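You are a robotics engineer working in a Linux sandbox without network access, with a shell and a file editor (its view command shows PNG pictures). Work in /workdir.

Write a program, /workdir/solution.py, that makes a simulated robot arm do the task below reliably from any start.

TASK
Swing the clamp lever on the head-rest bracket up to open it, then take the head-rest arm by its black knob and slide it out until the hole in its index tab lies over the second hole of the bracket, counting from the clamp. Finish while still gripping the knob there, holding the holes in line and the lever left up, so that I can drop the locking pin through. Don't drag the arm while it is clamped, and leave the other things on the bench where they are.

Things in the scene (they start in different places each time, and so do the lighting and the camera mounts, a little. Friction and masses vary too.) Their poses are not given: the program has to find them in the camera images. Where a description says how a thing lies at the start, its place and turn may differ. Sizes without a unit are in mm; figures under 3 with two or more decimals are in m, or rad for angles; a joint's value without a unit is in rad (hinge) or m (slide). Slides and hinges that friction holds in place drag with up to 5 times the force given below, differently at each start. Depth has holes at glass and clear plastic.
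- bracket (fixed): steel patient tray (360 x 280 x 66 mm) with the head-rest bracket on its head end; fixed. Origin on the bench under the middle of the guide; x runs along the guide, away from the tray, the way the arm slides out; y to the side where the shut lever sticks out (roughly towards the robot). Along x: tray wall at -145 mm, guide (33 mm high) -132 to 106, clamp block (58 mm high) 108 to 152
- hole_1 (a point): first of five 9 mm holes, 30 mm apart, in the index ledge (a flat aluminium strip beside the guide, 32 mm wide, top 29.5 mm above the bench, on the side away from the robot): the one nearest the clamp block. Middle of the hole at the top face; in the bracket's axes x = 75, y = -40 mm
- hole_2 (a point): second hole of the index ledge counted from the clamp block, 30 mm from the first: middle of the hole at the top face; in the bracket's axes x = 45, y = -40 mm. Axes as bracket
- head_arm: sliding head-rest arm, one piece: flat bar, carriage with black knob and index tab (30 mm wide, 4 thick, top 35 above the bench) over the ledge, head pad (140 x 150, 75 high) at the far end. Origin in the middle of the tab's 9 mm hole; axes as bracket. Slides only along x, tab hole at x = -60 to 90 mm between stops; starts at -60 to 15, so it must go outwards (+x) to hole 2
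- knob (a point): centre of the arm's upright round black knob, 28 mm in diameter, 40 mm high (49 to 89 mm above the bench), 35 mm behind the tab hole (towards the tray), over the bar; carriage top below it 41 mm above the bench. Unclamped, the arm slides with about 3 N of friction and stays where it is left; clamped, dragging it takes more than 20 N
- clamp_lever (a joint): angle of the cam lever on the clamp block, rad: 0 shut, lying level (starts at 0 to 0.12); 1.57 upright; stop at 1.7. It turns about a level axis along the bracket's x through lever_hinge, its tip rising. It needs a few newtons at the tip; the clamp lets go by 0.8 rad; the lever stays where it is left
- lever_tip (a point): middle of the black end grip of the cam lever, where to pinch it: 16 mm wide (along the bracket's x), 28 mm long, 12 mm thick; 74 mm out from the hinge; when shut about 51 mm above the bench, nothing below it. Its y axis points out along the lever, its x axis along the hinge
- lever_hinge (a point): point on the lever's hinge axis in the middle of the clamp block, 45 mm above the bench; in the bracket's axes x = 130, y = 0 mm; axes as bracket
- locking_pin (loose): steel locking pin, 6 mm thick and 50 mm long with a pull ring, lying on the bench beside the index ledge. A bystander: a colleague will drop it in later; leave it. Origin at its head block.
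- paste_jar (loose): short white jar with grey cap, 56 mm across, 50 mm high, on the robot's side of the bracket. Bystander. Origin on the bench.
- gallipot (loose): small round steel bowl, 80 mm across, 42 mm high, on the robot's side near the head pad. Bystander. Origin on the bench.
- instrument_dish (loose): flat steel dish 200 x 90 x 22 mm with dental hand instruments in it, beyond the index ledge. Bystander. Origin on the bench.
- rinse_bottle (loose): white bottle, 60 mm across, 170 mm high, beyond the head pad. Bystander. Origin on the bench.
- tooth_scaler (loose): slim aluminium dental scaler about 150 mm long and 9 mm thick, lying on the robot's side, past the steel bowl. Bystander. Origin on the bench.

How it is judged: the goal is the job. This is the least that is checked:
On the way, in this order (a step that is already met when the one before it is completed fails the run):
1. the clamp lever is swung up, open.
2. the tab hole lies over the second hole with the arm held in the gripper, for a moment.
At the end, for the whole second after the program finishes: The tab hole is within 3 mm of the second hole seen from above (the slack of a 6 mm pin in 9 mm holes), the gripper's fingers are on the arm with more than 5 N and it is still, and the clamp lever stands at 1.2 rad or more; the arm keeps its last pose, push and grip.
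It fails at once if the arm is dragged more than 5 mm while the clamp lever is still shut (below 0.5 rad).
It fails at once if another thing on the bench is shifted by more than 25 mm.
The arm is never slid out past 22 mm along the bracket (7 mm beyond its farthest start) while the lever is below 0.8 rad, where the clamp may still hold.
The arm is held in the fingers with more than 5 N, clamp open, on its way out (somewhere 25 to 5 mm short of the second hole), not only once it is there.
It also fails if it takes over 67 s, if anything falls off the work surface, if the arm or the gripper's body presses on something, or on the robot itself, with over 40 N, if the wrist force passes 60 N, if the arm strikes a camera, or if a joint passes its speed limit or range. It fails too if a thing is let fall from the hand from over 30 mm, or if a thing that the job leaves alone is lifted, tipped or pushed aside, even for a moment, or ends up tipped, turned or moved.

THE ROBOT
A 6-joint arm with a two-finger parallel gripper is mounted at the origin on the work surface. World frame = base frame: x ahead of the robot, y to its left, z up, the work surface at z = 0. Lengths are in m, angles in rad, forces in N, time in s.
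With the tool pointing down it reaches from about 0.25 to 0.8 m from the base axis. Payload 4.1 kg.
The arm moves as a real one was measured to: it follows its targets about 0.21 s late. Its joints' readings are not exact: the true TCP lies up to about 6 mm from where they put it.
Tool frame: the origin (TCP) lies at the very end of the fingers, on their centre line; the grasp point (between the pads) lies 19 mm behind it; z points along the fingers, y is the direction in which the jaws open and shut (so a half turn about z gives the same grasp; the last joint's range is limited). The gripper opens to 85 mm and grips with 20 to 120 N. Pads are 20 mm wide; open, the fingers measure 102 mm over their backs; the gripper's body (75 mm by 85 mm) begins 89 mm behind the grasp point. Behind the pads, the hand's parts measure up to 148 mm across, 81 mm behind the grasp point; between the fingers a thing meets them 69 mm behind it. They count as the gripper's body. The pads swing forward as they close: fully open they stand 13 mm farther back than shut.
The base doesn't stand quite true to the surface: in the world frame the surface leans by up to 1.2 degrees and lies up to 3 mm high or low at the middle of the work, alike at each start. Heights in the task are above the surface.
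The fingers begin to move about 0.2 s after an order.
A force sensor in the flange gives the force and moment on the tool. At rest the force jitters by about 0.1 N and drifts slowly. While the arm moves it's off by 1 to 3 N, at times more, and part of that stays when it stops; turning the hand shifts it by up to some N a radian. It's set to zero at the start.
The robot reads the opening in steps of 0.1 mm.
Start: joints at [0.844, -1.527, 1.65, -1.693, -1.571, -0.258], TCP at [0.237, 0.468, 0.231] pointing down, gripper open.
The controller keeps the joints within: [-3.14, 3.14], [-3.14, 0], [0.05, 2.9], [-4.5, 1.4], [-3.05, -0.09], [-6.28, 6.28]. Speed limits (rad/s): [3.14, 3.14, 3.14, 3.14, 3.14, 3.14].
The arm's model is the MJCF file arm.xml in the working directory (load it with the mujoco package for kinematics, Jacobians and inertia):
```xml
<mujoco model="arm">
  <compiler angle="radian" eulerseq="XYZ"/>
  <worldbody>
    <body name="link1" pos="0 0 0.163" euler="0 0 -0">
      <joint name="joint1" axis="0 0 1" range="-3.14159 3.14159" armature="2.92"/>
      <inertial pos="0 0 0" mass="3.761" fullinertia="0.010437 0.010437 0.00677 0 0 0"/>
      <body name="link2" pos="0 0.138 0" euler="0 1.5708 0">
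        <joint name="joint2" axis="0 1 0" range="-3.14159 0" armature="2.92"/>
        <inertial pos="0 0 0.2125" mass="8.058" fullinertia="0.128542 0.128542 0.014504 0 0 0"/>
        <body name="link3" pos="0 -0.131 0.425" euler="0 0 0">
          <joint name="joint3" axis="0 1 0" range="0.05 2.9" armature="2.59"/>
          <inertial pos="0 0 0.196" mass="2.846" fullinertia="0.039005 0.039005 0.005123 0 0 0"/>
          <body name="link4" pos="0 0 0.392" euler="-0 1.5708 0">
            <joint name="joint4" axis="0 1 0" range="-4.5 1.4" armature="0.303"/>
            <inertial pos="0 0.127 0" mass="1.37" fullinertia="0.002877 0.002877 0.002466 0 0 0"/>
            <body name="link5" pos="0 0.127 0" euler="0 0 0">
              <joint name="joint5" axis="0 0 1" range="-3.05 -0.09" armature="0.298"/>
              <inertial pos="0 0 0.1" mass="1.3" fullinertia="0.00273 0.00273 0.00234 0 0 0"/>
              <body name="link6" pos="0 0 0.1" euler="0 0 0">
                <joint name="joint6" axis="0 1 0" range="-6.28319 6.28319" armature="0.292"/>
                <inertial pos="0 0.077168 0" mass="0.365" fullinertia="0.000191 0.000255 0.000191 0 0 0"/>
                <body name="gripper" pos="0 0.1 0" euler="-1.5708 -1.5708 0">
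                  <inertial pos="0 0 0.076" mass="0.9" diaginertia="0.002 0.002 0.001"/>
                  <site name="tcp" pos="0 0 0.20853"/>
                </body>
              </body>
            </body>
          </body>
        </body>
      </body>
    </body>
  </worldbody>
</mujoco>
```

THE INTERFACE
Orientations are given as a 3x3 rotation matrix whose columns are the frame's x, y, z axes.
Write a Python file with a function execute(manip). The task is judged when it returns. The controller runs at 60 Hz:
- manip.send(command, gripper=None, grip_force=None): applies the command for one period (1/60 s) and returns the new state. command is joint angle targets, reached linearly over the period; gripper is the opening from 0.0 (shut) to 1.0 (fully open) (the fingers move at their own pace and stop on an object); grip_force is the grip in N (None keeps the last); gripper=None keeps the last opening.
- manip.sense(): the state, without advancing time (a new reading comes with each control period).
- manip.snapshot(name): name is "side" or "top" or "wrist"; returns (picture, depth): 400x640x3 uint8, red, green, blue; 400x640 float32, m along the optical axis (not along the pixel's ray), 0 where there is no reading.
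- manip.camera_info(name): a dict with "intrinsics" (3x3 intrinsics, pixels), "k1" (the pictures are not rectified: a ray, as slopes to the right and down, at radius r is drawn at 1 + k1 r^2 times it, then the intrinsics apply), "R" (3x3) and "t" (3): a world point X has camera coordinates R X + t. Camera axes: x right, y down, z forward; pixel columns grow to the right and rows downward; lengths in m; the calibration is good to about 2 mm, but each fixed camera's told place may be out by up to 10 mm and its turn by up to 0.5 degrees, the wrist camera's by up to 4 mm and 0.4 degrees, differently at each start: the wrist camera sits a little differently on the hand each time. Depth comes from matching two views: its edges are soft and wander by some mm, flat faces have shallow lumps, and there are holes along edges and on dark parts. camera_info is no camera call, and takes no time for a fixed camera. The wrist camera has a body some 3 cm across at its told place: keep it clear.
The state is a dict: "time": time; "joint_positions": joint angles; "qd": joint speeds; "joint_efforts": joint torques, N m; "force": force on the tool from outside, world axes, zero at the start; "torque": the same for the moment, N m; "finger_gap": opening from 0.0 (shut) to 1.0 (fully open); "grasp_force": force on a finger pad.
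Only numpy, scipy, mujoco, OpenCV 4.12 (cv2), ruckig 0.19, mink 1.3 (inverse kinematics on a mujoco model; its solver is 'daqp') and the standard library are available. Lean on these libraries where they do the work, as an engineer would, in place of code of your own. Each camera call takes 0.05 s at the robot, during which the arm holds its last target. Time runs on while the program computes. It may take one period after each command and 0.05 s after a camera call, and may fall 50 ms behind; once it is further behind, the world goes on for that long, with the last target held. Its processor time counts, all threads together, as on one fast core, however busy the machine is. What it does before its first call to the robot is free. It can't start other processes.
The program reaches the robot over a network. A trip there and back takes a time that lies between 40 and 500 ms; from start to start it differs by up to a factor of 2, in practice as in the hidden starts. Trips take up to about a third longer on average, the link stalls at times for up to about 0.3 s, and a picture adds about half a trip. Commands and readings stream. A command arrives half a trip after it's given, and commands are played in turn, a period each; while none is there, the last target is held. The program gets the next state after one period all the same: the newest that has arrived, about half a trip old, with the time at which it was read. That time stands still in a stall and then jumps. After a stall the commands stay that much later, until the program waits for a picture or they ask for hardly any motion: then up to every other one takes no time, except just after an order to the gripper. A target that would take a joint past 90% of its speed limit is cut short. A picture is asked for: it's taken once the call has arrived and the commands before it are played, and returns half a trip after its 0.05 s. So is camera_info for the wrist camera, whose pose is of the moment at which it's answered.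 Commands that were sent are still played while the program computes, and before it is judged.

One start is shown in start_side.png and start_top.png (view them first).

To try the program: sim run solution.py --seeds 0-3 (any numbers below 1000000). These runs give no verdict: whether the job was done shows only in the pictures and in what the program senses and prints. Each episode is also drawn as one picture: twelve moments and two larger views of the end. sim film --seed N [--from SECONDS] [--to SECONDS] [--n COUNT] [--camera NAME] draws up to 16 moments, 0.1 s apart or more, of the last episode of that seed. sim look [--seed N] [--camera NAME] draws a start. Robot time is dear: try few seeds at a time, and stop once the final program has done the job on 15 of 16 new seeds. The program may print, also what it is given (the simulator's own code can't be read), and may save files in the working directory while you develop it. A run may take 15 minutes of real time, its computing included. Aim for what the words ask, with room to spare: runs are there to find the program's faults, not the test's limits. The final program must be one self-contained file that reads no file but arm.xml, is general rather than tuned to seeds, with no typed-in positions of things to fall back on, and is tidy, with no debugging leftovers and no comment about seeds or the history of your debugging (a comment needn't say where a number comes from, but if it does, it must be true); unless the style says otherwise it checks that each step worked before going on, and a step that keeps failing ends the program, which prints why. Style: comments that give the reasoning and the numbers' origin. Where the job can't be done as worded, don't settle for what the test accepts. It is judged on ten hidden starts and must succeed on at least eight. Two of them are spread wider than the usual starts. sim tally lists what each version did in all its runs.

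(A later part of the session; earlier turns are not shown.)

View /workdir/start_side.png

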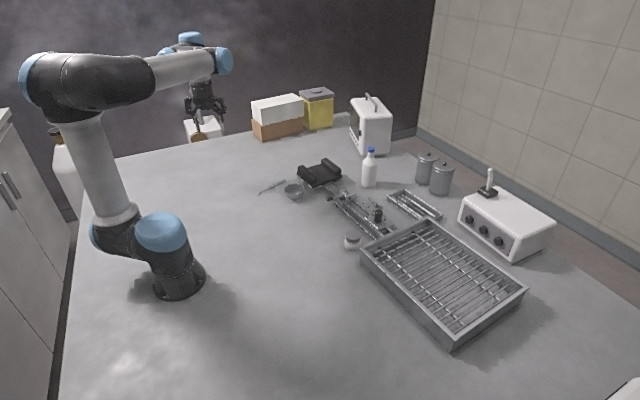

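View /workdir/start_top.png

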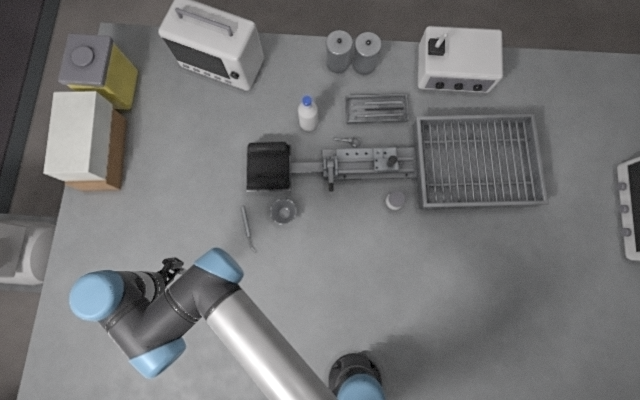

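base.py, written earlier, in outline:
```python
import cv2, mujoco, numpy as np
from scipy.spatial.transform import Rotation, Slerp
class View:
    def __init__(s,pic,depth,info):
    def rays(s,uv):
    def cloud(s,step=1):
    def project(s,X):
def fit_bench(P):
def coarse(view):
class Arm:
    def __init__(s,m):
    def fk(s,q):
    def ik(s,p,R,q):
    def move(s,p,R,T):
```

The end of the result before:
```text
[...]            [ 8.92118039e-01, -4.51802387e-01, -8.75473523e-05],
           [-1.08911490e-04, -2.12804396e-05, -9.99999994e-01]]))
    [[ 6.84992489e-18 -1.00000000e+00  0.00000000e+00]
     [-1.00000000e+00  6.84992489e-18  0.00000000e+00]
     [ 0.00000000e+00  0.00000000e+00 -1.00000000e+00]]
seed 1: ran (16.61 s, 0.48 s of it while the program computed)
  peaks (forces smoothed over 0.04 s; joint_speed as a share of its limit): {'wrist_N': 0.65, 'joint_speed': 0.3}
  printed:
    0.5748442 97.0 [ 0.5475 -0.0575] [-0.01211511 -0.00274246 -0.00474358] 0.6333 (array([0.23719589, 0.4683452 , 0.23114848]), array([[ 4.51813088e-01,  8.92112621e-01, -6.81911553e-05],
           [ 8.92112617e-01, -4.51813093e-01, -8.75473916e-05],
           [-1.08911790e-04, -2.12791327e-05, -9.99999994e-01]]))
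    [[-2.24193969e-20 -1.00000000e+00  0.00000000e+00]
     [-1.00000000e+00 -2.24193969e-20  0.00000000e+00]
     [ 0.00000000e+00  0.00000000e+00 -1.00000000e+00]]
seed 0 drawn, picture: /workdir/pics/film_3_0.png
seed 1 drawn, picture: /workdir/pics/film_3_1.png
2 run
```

```bash
cd /workdir; python -c "
import cv2,numpy as np,pickle,glob
for k,f in enumerate(sorted(glob.glob('rec/g_*'))):
  rec,o,B=pickle.load(open(f,'rb'))
  I=[r[1][...,::-1] for r in rec[1:]]
  cv2.imwrite(f'm{k}.png',np.vstack([np.hstack(I[i:i+2]) for i in (0,2,4)]))
"
```

View /workdir/m0.png

View /workdir/m1.png

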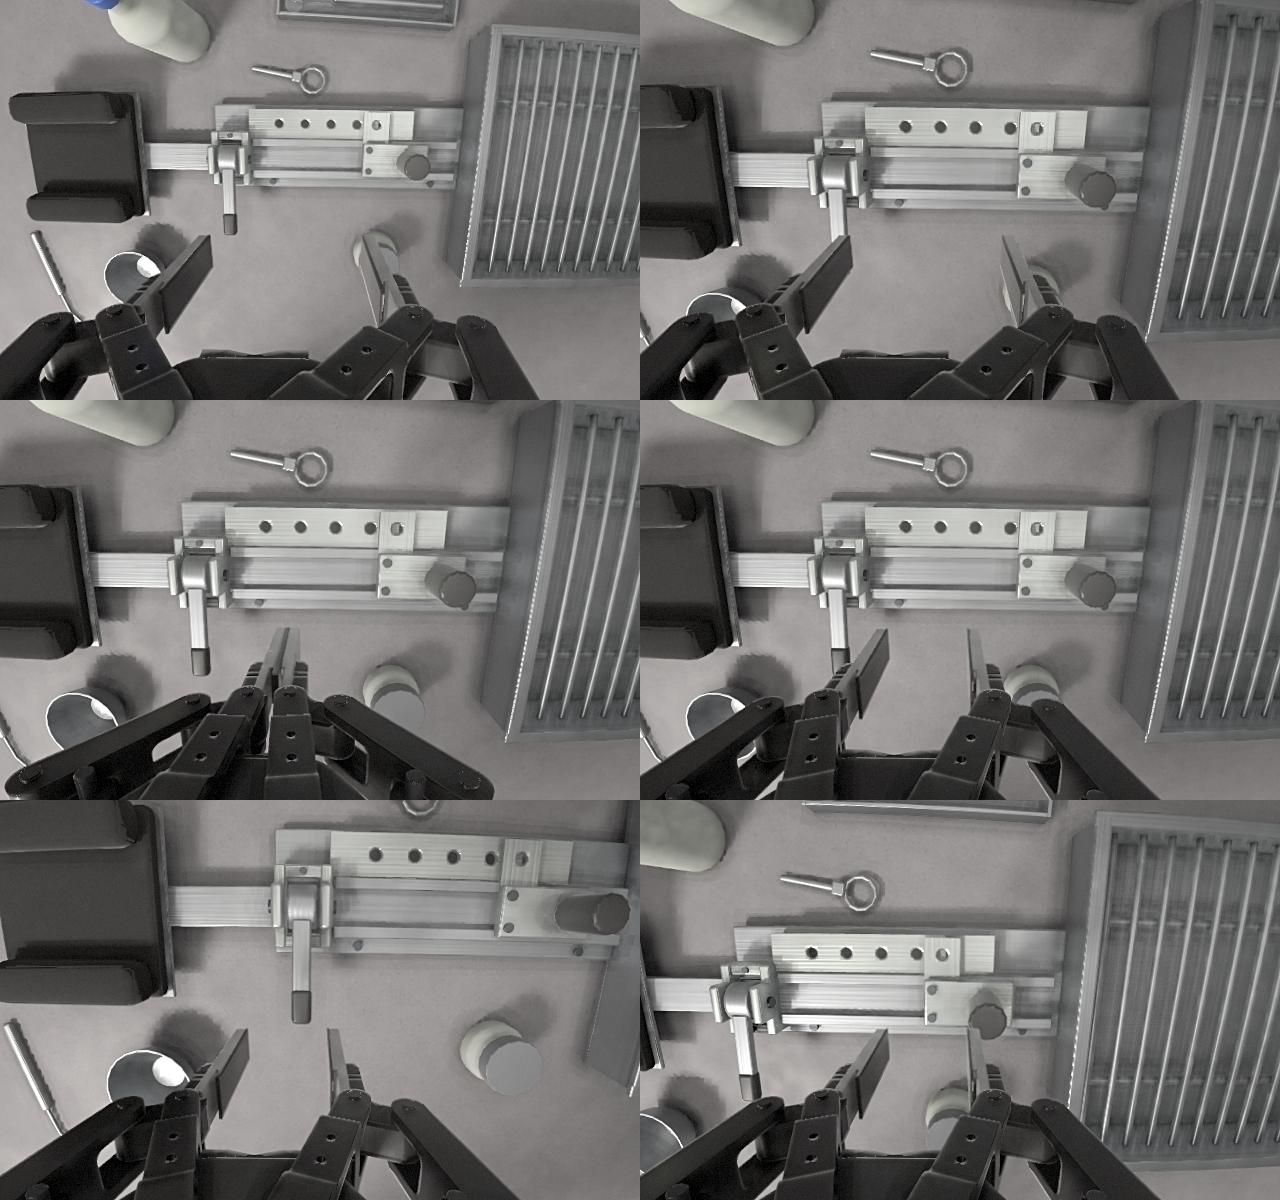

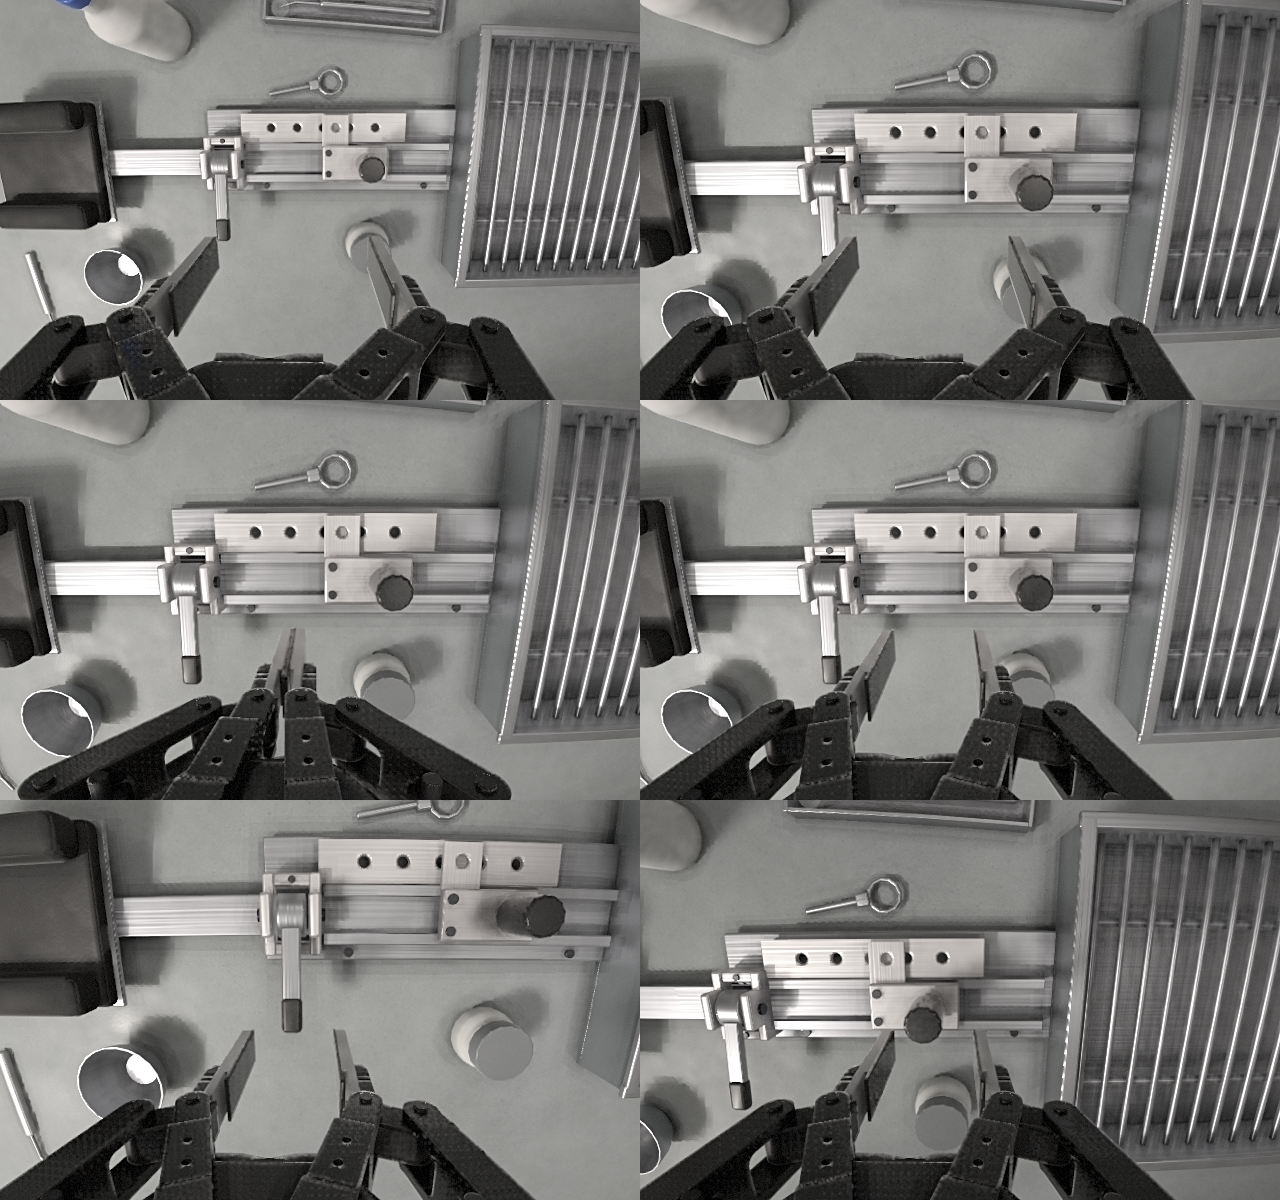

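```bash
cd /workdir; cat > an.py <<'E'
from base import *
import pickle,glob
np.set_printoptions(precision=4,suppress=True)
class M: 
    def sense(s): return {'joint_positions':np.zeros(6)}
a=Arm(M())
for k,f in enumerate(sorted(glob.glob('rec/g_*'))):
  rec,o,B=pickle.load(open(f,'rb'))
  for j,(n,p,d,i,s,q) in enumerate(rec[1:]):
    v=View(p,d,i); p0,R0=a.fk(s['joint_positions']); p1,R1=a.fk(q)
    P=v.cloud(2); P=P[P[:,2]<.1]; c=fit_bench(P)
    print(k,j,'cam in tool',R0.T@(v.c-p0),Rotation.from_matrix(R0.T@v.R.T).as_rotvec(),'err',p0-p1,'plane',c[:2],c@[*o[:2],1],s['finger_gap'],s['force'])
    if j==2:
      x,y=np.meshgrid(np.arange(.2,-.16,-.0003),np.arange(-.07,.11,.0003))
      X=o+np.stack([x,y,0*x],-1)@B.T; X[...,2]=X[...,:2]@c[:2]+c[2]+.0295
      uv=v.project(X).astype('f4'); im=cv2.remap(p,uv,None,cv2.INTER_CUBIC)[...,::-1]
      D=cv2.remap(d,uv,None,cv2.INTER_NEAREST)
      W=v.c+v.rays(uv).reshape(X.shape)*D[...,None]; h=W[...,2]-W[...,:2]@c[:2]-c[2]
      z=cv2.applyColorMap(np.clip((h+.005)/.1*255,0,255).astype('u1'),cv2.COLORMAP_TURBO);z[D==0]=0
      cv2.imwrite(f'o{k}.png',np.vstack([im,z]))
      cv2.imwrite(f'f{k}.png',cv2.resize(np.hstack([p[210:310,240:340,::-1],cv2.applyColorMap(np.clip((d[210:310,240:340]-.12)/.12*255,0,255).astype('u1'),cv2.COLORMAP_TURBO)]),None,fx=6,fy=6,interpolation=cv2.INTER_NEAREST))
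      print('tcp px',v.project(p0), v.project(p0+R0@[.01,0,0]), v.project(p0+R0@[-.01,0,0]))
cv2.imwrite('f.png',np.vstack([cv2.imread('f0.png'),cv2.imread('f1.png')]))
E
python an.py
```

View /workdir/o0.png

View /workdir/o1.png

View /workdir/f.png

```text
0 0 cam in tool [ 0.0742  0.0166 -0.188 ] [-0.1967 -0.1972  1.5613] err [0. 0. 0.] plane [-0.0072 -0.0114] 0.0022443095584529006 1.0004683840749415 [-2.9641  0.303  -0.2612]
0 1 cam in tool [ 0.0742  0.0166 -0.188 ] [-0.1967 -0.1973  1.5613] err [0. 0. 0.] plane [-0.0076 -0.0113] 0.002258066334556528 1.0004683840749415 [-3.4885 -0.293   0.4173]
0 2 cam in tool [ 0.0742  0.0166 -0.188 ] [-0.1967 -0.1973  1.5613] err [0. 0. 0.] plane [-0.0076 -0.0112] 0.002275469288434275 0.0 [-3.1538 -0.1324  0.2577]
tcp px [290.7928 238.3777] [290.4456 222.8354] [291.1381 253.5081]
0 3 cam in tool [ 0.0742  0.0166 -0.188 ] [-0.1967 -0.1973  1.5613] err [0. 0. 0.] plane [-0.0075 -0.0113] 0.002274842194386853 0.5494145199063232 [-3.1425 -0.1605  0.2012]
0 4 cam in tool [ 0.0742  0.0166 -0.188 ] [-0.1967 -0.1973  1.5613] err [0. 0. 0.] plane [-0.0073 -0.0104] 0.0023261271668975525 0.5494145199063232 [-2.828  -0.8693  0.1234]
0 5 cam in tool [ 0.0742  0.0166 -0.188 ] [-0.1967 -0.1972  1.5612] err [ 0. -0. -0.] plane [-0.0147 -0.0356] 0.005709792373552613 0.5494145199063232 [-3.002   0.1704 -0.2924]
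1 0 cam in tool [ 0.0742  0.0166 -0.188 ] [-0.1967 -0.1972  1.5613] err [ 0.  0. -0.] plane [-0.0061 -0.0069] 0.005134970004916889 1.0004683840749415 [ 3.4744 -3.1936 -0.1981]
1 1 cam in tool [ 0.0742  0.0166 -0.188 ] [-0.1967 -0.1972  1.5613] err [-0. -0. -0.] plane [-0.0063 -0.0069] 0.004591059866469189 1.0004683840749415 [ 4.2733 -3.7871  0.2113]
1 2 cam in tool [ 0.0742  0.0166 -0.188 ] [-0.1967 -0.1972  1.5613] err [-0.  0. -0.] plane [-0.0065 -0.0069] 0.0045835063155342665 0.0 [ 4.1826 -3.5705  0.2376]
tcp px [290.7862 238.3796] [290.4389 222.838 ] [291.1316 253.5094]
1 3 cam in tool [ 0.0742  0.0166 -0.188 ] [-0.1967 -0.1972  1.5613] err [-0.  0. -0.] plane [-0.0064 -0.0069] 0.004583186404746489 0.5494145199063232 [ 4.0605 -3.7275  0.0803]
1 4 cam in tool [ 0.0742  0.0166 -0.188 ] [-0.1967 -0.1972  1.5612] err [-0. -0. -0.] plane [-0.0059 -0.0057] 0.0042083035877589145 0.5494145199063232 [ 3.8866 -4.0154 -0.0482]
1 5 cam in tool [ 0.0742  0.0166 -0.188 ] [-0.1967 -0.1973  1.5613] err [0. 0. 0.] plane [-0.0182 -0.0296] 0.00857666871383916 0.5494145199063232 [ 3.8262 -3.4295 -0.3448]
```

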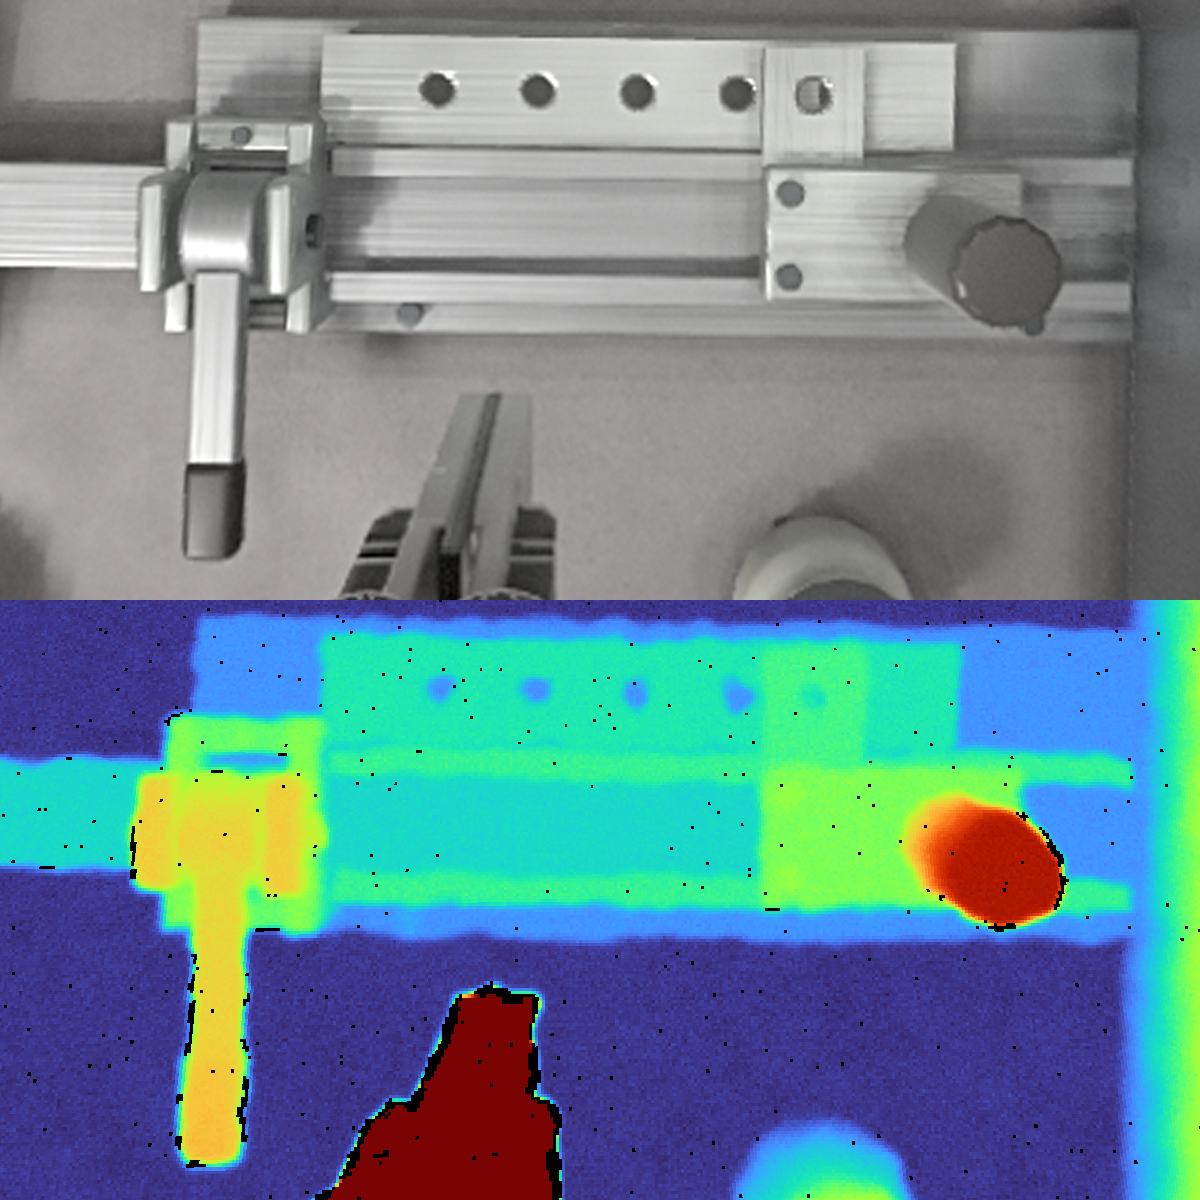

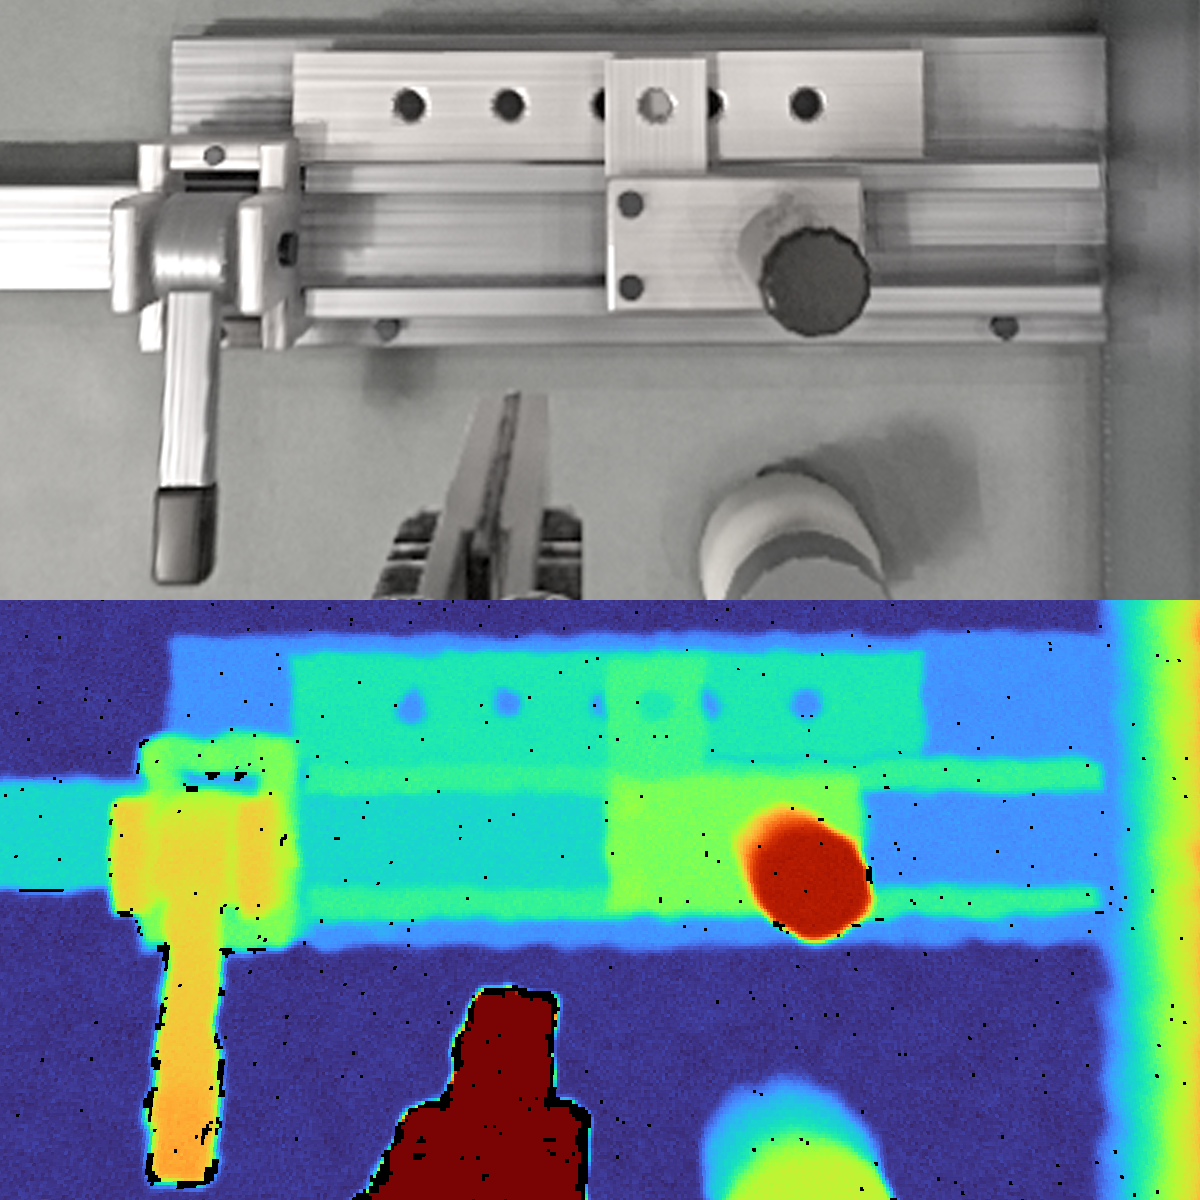

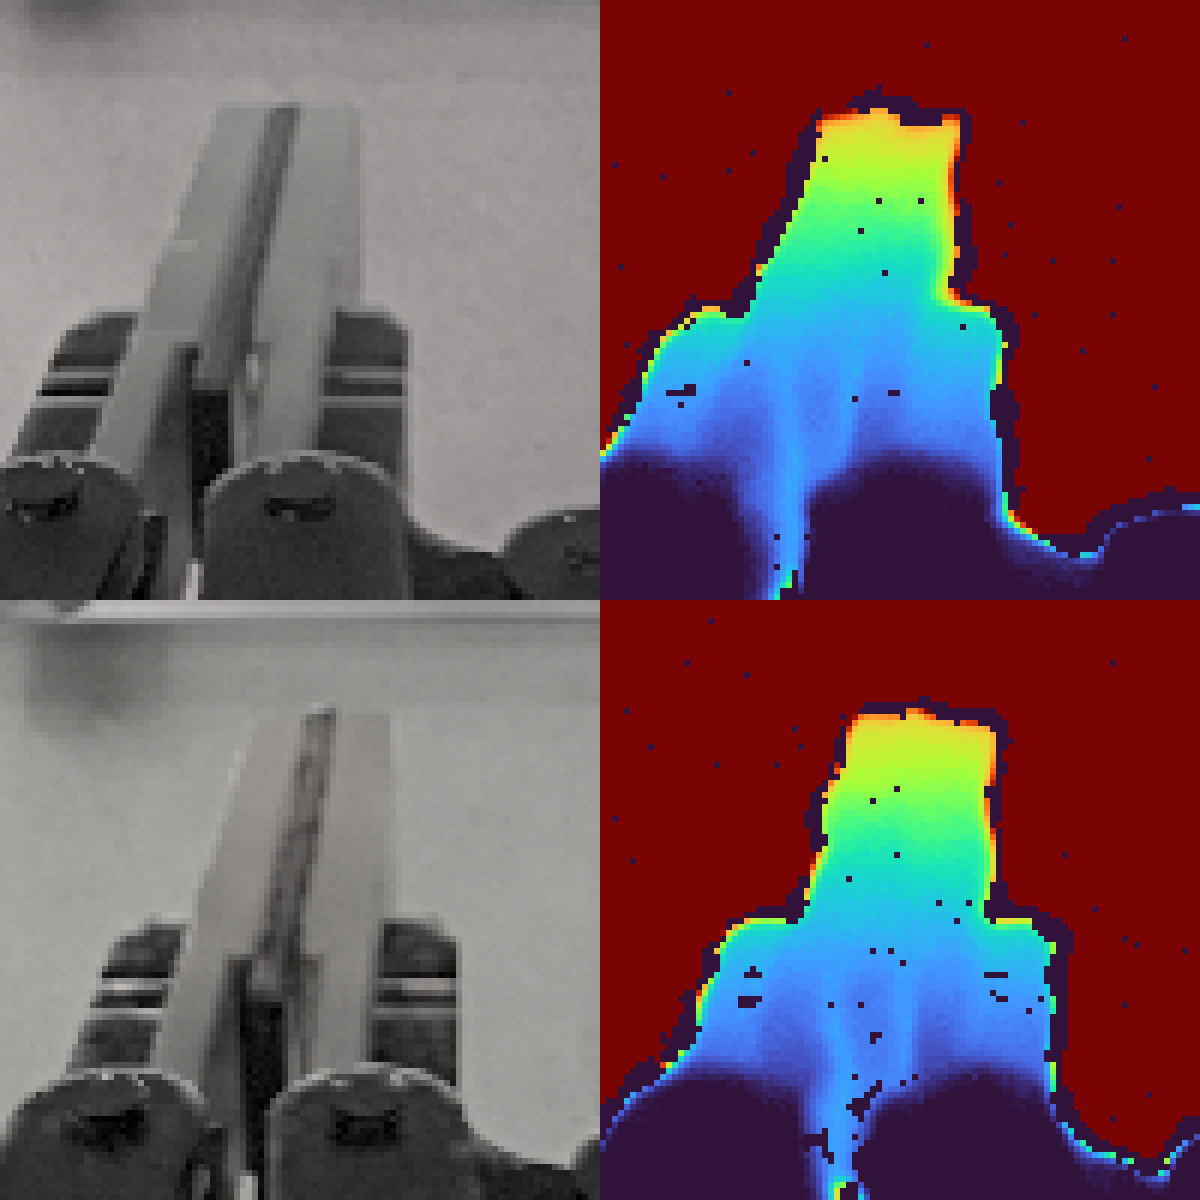

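```bash
cd /workdir; cat > an2.py <<'E'
from base import *
import pickle,glob
np.set_printoptions(precision=1,suppress=True,linewidth=200)
class M: 
    def sense(s): return {'joint_positions':np.zeros(6)}
a=Arm(M())
for k,f in enumerate(sorted(glob.glob('rec/g_*'))):
    rec,o,B=pickle.load(open(f,'rb'))
    n,p,d,i,s,q=rec[3]; v=View(p,d,i); p0,R0=a.fk(q); P=v.cloud()
    T=(P-p0)@R0*1000; T=T[(abs(T[:,1])<20)&(T[:,2]<15)&(abs(T[:,0])<25)]
    for z in range(-36,10,4):
        S=T[(T[:,2]>z)&(T[:,2]<z+4)]
        if len(S): print(z,len(S),np.percentile(S[:,0],[10,50,90]),np.percentile(S[:,1],[3,25,50,75,97]))
    Q=P[P[:,2]<.1][::5]; c=fit_bench(Q)
    W=(P-o)@B; W[:,2]=P[:,2]-P[:,:2]@c[:2]-c[2]; W*=1000
    h1=[(200-438*.3,-70+90*.3),(200-410*.3,-70+105*.3)][k]; W[:,:2]+=np.array([75,-40])-h1
    for y in range(-30,100,6):
        S=W[(abs(W[:,0]-130)<4)&(W[:,1]>y)&(W[:,1]<y+6)&(W[:,2]<100)]
        if len(S):print('y',y,np.median(S[:,2]).round(1),end='; ')
    print()
    for x in (95,130,145,180):
      print('x',x,[ (y,int(np.median(S[:,2]))) for y in range(-70,56,4) if len(S:=W[(abs(W[:,0]-x)<3)&(abs(W[:,1]-y)<1)&(W[:,2]<100)])])
    for y in (-60,-50,-20,0,20):
      print('y',y,[ (x,int(np.median(S[:,2]))) for x in range(-150,170,5) if len(S:=W[(abs(W[:,0]-x)<1)&(abs(W[:,1]-y)<2)&(W[:,2]<100)])])
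E
python an2.py
```

```text
-36 88 [2.5 7.5 8. ] [-11.6  -4.7  -1.4   2.1   6.6]
-32 91 [4.4 7.6 8.1] [-14.3  -5.1  -2.1   1.7   5.3]
-28 75 [-0.7  7.3  8. ] [-13.7  -4.9  -0.2   3.4   6.6]
-24 64 [2.3 7.1 7.7] [-7.3 -3.1  0.6  3.6  7.3]
-20 60 [1.6 7.  7.4] [-7.8 -4.  -0.7  3.4  5.1]
-16 61 [-4.2  6.8  7.2] [-7.2 -3.8 -0.9  3.8  8.3]
-12 65 [2.6 6.6 7.4] [-7.4 -3.9 -0.8  2.8  4.9]
-8 39 [0.9 6.1 7.1] [-8.6 -3.7 -0.6  3.9  4.8]
-4 27 [-6.8  5.5  6.8] [-11.2  -4.7  -0.7   4.2   5.4]
0 15 [1.7 4.3 5.1] [-7.1 -3.1  0.6  3.4  5. ]
4 14 [-15.1   2.    5. ] [-13.5  -3.7   3.6   4.4   4.9]
8 6 [-4.8  1.9  2.9] [-8.9 -5.1  0.9  3.8  4.3]
y -30 39.0; y -24 31.6; y -18 44.6; y -12 54.4; y -6 56.9; y 0 56.9; y 6 55.8; y 12 55.9; y 18 56.0; y 24 56.2; y 30 56.4; y 36 56.8; y 42 56.6; y 48 56.4; y 54 56.7; y 60 58.5; y 66 58.6; y 72 58.3; y 78 59.4; y 84 0.2; y 90 0.1; y 96 0.1; 
x 95 [(-70, 0), (-66, 0), (-62, 9), (-58, 17), (-54, 29), (-50, 29), (-46, 29), (-42, 29), (-38, 29), (-34, 29), (-30, 29), (-26, 28), (-22, 31), (-18, 33), (-14, 28), (-10, 25), (-6, 25), (-2, 25), (2, 25), (6, 25), (10, 25), (14, 27), (18, 33), (22, 32), (26, 24), (30, 14), (34, 13), (38, 8), (42, 3), (46, 0), (50, 0), (54, 0)]
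x 130 [(-70, 0), (-66, 0), (-62, 10), (-58, 13), (-54, 13), (-50, 14), (-46, 13), (-42, 14), (-38, 14), (-34, 14), (-30, 37), (-26, 39), (-22, 31), (-18, 16), (-14, 49), (-10, 54), (-6, 56), (-2, 56), (2, 57), (6, 56), (10, 56), (14, 55), (18, 56), (22, 56), (26, 56), (30, 56), (34, 56), (38, 56), (42, 57), (46, 48), (50, 56), (54, 57)]
x 145 [(-70, 0), (-66, 0), (-62, 9), (-58, 13), (-54, 13), (-50, 13), (-46, 13), (-42, 13), (-38, 13), (-34, 15), (-30, 39), (-26, 40), (-22, 39), (-18, 37), (-14, 51), (-10, 55), (-6, 56), (-2, 56), (2, 56), (6, 56), (10, 54), (14, 45), (18, 41), (22, 41), (26, 40), (30, 39), (34, 41), (42, 32)]
x 180 [(-70, 0), (-66, 0), (-62, 0), (-58, 0), (-54, 0), (-50, 0), (-46, 0), (-42, 0), (-38, 0), (-34, 0), (-30, 0), (-26, 0), (-22, 0), (-18, 12), (-14, 25), (-10, 25), (-6, 25), (-2, 26), (2, 26), (6, 25), (10, 25), (14, 21), (18, 11), (22, 3), (26, 2), (30, 0), (34, 0), (38, 0), (42, 0), (46, 0), (50, 0), (54, 0)]
y -60 [(-150, 68), (-145, 30), (-140, 1), (-135, 2), (-130, 1), (-125, 0), (-120, 2), (-115, 5), (-110, 8), (-105, 11), (-100, 9), (-95, 7), (-90, 5), (-85, 4), (-80, 4), (-75, 4), (-70, 3), (-65, 6), (-60, 10), (-55, 10), (-50, 12), (-45, 12), (-40, 11), (-35, 12), (-30, 9), (-25, 10), (-20, 10), (-15, 8), (-10, 12), (-5, 12), (0, 8), (5, 12), (10, 10), (15, 11), (20, 13), (25, 13), (30, 11), (35, 11), (40, 12), (45, 12), (50, 12), (55, 12), (60, 11), (65, 12), (70, 13), (75, 13), (80, 13), (85, 13), (90, 13), (95, 13), (100, 14), (105, 13), (110, 14), (115, 13), (120, 12), (125, 13), (130, 13), (135, 13), (140, 13), (145, 13), (150, 13), (155, 8), (160, 1), (165, 0)]
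y -50 [(-150, 68), (-145, 44), (-140, 13), (-135, 13), (-130, 13), (-125, 13), (-120, 13), (-115, 13), (-110, 13), (-105, 13), (-100, 13), (-95, 13), (-90, 14), (-85, 22), (-80, 28), (-75, 29), (-70, 29), (-65, 29), (-60, 29), (-55, 29), (-50, 34), (-45, 34), (-40, 34), (-35, 34), (-30, 34), (-25, 34), (-20, 30), (-15, 29), (-10, 29), (-5, 29), (0, 29), (5, 29), (10, 30), (15, 29), (20, 30), (25, 29), (30, 29), (35, 29), (40, 29), (45, 29), (50, 28), (55, 29), (60, 29), (65, 29), (70, 29), (75, 29), (80, 30), (85, 28), (90, 29), (95, 29), (100, 29), (105, 29), (110, 26), (115, 16), (120, 13), (125, 13), (130, 14), (135, 14), (140, 14), (145, 13), (150, 13), (155, 11), (160, 3), (165, 0)]
y -20 [(-150, 67), (-145, 34), (-140, 15), (-135, 14), (-130, 20), (-125, 21), (-120, 29), (-115, 25), (-110, 24), (-105, 26), (-100, 30), (-95, 31), (-90, 31), (-85, 31), (-80, 31), (-75, 32), (-70, 31), (-65, 30), (-60, 30), (-55, 31), (-50, 34), (-45, 34), (-40, 35), (-35, 35), (-30, 36), (-25, 34), (-20, 32), (-15, 31), (-10, 31), (-5, 30), (0, 30), (5, 32), (10, 32), (15, 31), (20, 31), (25, 32), (30, 32), (35, 32), (40, 32), (45, 32), (50, 32), (55, 32), (60, 32), (65, 32), (70, 32), (75, 32), (80, 32), (85, 32), (90, 32), (95, 32), (100, 32), (105, 32), (110, 36), (115, 40), (120, 30), (125, 23), (130, 22), (135, 22), (140, 28), (145, 36), (150, 41), (155, 34), (165, 13)]
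y 0 [(-150, 67), (-145, 47), (-140, 14), (-135, 14), (-130, 13), (-125, 13), (-120, 14), (-115, 14), (-110, 16), (-105, 24), (-100, 41), (-85, 79), (-80, 88), (-75, 88), (-70, 88), (-65, 88), (-60, 87), (-55, 39), (-50, 40), (-45, 40), (-40, 40), (-35, 40), (-30, 40), (-25, 40), (-20, 26), (-15, 25), (-10, 25), (-5, 25), (0, 25), (5, 25), (10, 25), (15, 25), (20, 25), (25, 25), (30, 25), (35, 25), (40, 25), (45, 25), (50, 26), (55, 25), (60, 25), (65, 25), (70, 25), (75, 25), (80, 25), (85, 25), (90, 25), (95, 25), (100, 25), (105, 42), (110, 55), (115, 58), (120, 52), (125, 57), (130, 57), (135, 57), (140, 57), (145, 55), (150, 57), (155, 53)]
y 20 [(-150, 67), (-145, 46), (-140, 16), (-135, 16), (-130, 27), (-125, 33), (-120, 32), (-115, 32), (-110, 35), (-105, 44), (-95, 56), (-90, 59), (-75, 66), (-70, 41), (-65, 40), (-60, 39), (-55, 40), (-50, 39), (-45, 39), (-40, 40), (-35, 40), (-30, 39), (-25, 39), (-20, 35), (-15, 33), (-10, 32), (-5, 33), (0, 33), (5, 33), (10, 33), (15, 33), (20, 33), (25, 32), (30, 32), (35, 33), (40, 33), (45, 32), (50, 33), (55, 32), (60, 32), (65, 33), (70, 31), (75, 33), (80, 34), (85, 33), (90, 33), (95, 33), (100, 33), (105, 31), (110, 39), (115, 41), (120, 40), (125, 53), (130, 55), (135, 55), (140, 49), (145, 41), (150, 40), (160, 30), (165, 28)]
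-36 88 [0.4 7.3 8.2] [-4.5 -0.2  3.7  7.5 12.1]
-32 92 [4.2 7.4 8. ] [-7.3 -1.2  3.2  6.3  9.3]
-28 79 [-0.3  7.5  7.8] [-15.6  -2.3   2.4   5.8   9.2]
-24 66 [-1.2  7.2  7.8] [-10.3  -1.9   2.6   5.8   9.3]
-20 68 [3.  7.  7.6] [-6.4 -1.9  1.5  5.7  8.8]
-16 79 [2.6 7.1 7.6] [-5.7 -1.7  1.5  5.6 10.4]
-12 66 [4.9 7.4 7.9] [-4.9 -1.5  2.   5.1  9. ]
-8 37 [-4.2  6.5  7.7] [-16.8  -2.1   3.8   7.9   8.7]
-4 23 [-11.1   5.3   6.8] [-17.4  -4.8  -1.4   4.2   8.7]
0 13 [-7.1  3.1  5. ] [-9.3  1.3  4.3  8.   8.6]
4 7 [-3.   3.2  3.6] [-4.7 -3.8 -2.9  7.8  8.4]
8 13 [-10.8   0.6   2.6] [-10.7  -6.5  -0.7   7.5   8.3]
y -30 38.6; y -24 36.9; y -18 42.2; y -12 53.8; y -6 56.4; y 0 56.7; y 6 55.6; y 12 56.5; y 18 56.8; y 24 57.6; y 30 58.0; y 36 58.7; y 42 59.2; y 48 59.5; y 54 60.2; y 60 62.8; y 66 63.8; y 72 64.0; y 78 33.8; y 84 0.1; y 90 0.0; y 96 -0.2; 
x 95 [(-70, 0), (-66, 0), (-62, 4), (-58, 15), (-54, 29), (-50, 28), (-46, 28), (-42, 29), (-38, 29), (-34, 28), (-30, 29), (-26, 29), (-22, 30), (-18, 33), (-14, 31), (-10, 25), (-6, 25), (-2, 25), (2, 25), (6, 25), (10, 25), (14, 27), (18, 33), (22, 32), (26, 25), (30, 15), (34, 13), (38, 7), (42, 1), (46, 0), (50, 0), (54, 0)]
x 130 [(-70, 0), (-66, 0), (-62, 3), (-58, 13), (-54, 14), (-50, 14), (-46, 13), (-42, 14), (-38, 13), (-34, 14), (-30, 35), (-26, 39), (-22, 36), (-18, 20), (-14, 47), (-10, 53), (-6, 55), (-2, 56), (2, 56), (6, 56), (10, 55), (14, 56), (18, 57), (22, 57), (26, 58), (30, 57), (34, 58), (38, 58), (42, 59), (46, 58), (50, 59), (54, 59)]
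x 145 [(-70, 0), (-66, 0), (-62, 1), (-58, 13), (-54, 13), (-50, 14), (-46, 14), (-42, 13), (-38, 13), (-34, 14), (-30, 34), (-26, 39), (-22, 39), (-18, 36), (-14, 52), (-10, 55), (-6, 56), (-2, 57), (2, 57), (6, 56), (10, 56), (14, 52), (18, 42), (22, 41), (26, 40), (34, 40), (42, 33), (46, 36), (50, 38), (54, 43)]
x 180 [(-70, 0), (-66, 0), (-62, 0), (-58, 0), (-54, 0), (-50, 0), (-46, 0), (-42, 0), (-38, 0), (-34, 0), (-30, 0), (-26, 0), (-22, 0), (-18, 0), (-14, 24), (-10, 25), (-6, 25), (-2, 25), (2, 25), (6, 25), (10, 26), (14, 25), (18, 15), (22, 5), (26, 1), (30, 1), (34, 0), (38, 0), (42, 0), (46, 0), (50, 0), (54, 0)]
y -60 [(-150, 67), (-145, 38), (-140, 65), (-135, 13), (-130, 13), (-125, 13), (-120, 12), (-115, 13), (-110, 12), (-105, 13), (-100, 13), (-95, 13), (-90, 13), (-85, 13), (-80, 9), (-75, 10), (-70, 9), (-65, 12), (-60, 13), (-55, 12), (-50, 13), (-45, 13), (-40, 13), (-35, 13), (-30, 12), (-25, 12), (-20, 13), (-15, 12), (-10, 13), (-5, 12), (0, 12), (5, 12), (10, 13), (15, 12), (20, 13), (25, 12), (30, 10), (35, 11), (40, 12), (45, 10), (50, 9), (55, 10), (60, 11), (65, 12), (70, 13), (75, 12), (80, 12), (85, 11), (90, 12), (95, 12), (100, 12), (105, 13), (110, 12), (115, 8), (120, 12), (125, 11), (130, 12), (135, 10), (140, 11), (145, 11), (150, 11), (155, 8), (160, 2), (165, 0)]
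y -50 [(-150, 67), (-145, 29), (-140, 64), (-135, 13), (-130, 13), (-125, 13), (-120, 13), (-115, 14), (-110, 14), (-105, 13), (-100, 14), (-95, 13), (-90, 13), (-85, 14), (-80, 23), (-75, 28), (-70, 28), (-65, 29), (-60, 29), (-55, 28), (-50, 28), (-45, 29), (-40, 29), (-35, 29), (-30, 29), (-25, 29), (-20, 29), (-15, 29), (-10, 34), (-5, 34), (0, 33), (5, 34), (10, 34), (15, 33), (20, 29), (25, 30), (30, 29), (35, 29), (40, 29), (45, 29), (50, 29), (55, 29), (60, 29), (65, 29), (70, 29), (75, 29), (80, 29), (85, 29), (90, 28), (95, 29), (100, 29), (105, 29), (110, 27), (115, 17), (120, 14), (125, 14), (130, 14), (135, 13), (140, 14), (145, 14), (150, 13), (155, 8), (160, 3), (165, 0)]
y -20 [(-150, 66), (-145, 37), (-140, 66), (-135, 24), (-130, 31), (-125, 32), (-120, 32), (-115, 32), (-110, 32), (-105, 33), (-100, 32), (-95, 32), (-90, 32), (-85, 32), (-80, 32), (-75, 32), (-70, 32), (-65, 31), (-60, 32), (-55, 33), (-50, 34), (-45, 35), (-40, 35), (-35, 34), (-30, 37), (-25, 36), (-20, 35), (-15, 37), (-10, 37), (-5, 35), (0, 35), (5, 35), (10, 37), (15, 35), (20, 32), (25, 32), (30, 32), (35, 32), (40, 32), (45, 32), (50, 32), (55, 32), (60, 32), (65, 32), (70, 32), (75, 32), (80, 32), (85, 31), (90, 32), (95, 32), (100, 31), (105, 30), (110, 40), (115, 39), (120, 34), (125, 28), (130, 31), (135, 35), (140, 28), (145, 39), (150, 38), (155, 30)]
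y 0 [(-150, 68), (-145, 25), (-140, 65), (-135, 14), (-130, 14), (-125, 14), (-120, 13), (-115, 13), (-110, 13), (-105, 13), (-100, 14), (-95, 13), (-90, 13), (-85, 14), (-80, 13), (-75, 13), (-70, 15), (-65, 21), (-60, 33), (-55, 47), (-50, 67), (-45, 85), (-40, 88), (-35, 88), (-30, 88), (-25, 88), (-20, 74), (-15, 39), (-10, 40), (-5, 40), (0, 40), (5, 40), (10, 41), (15, 39), (20, 25), (25, 25), (30, 25), (35, 25), (40, 25), (45, 25), (50, 25), (55, 25), (60, 25), (65, 25), (70, 25), (75, 25), (80, 25), (85, 26), (90, 25), (95, 25), (100, 25), (105, 42), (110, 57), (115, 57), (120, 52), (125, 56), (130, 57), (135, 56), (140, 54), (145, 57), (150, 54), (155, 49)]
y 20 [(-150, 66), (-145, 23), (-140, 66), (-135, 23), (-130, 29), (-125, 31), (-120, 31), (-115, 32), (-110, 32), (-105, 32), (-100, 32), (-95, 33), (-90, 33), (-85, 32), (-80, 32), (-75, 31), (-70, 32), (-65, 33), (-60, 39), (-55, 48), (-50, 54), (-45, 60), (-40, 66), (-35, 59), (-30, 41), (-25, 35), (-20, 36), (-15, 36), (-10, 36), (-5, 35), (0, 37), (5, 36), (10, 35), (15, 36), (20, 32), (25, 32), (30, 32), (35, 32), (40, 32), (45, 33), (50, 32), (55, 32), (60, 32), (65, 32), (70, 32), (75, 33), (80, 33), (85, 32), (90, 33), (95, 32), (100, 32), (105, 29), (110, 40), (115, 41), (120, 41), (125, 54), (130, 56), (135, 55), (140, 50), (145, 41), (150, 39), (155, 34), (165, 26)]
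```

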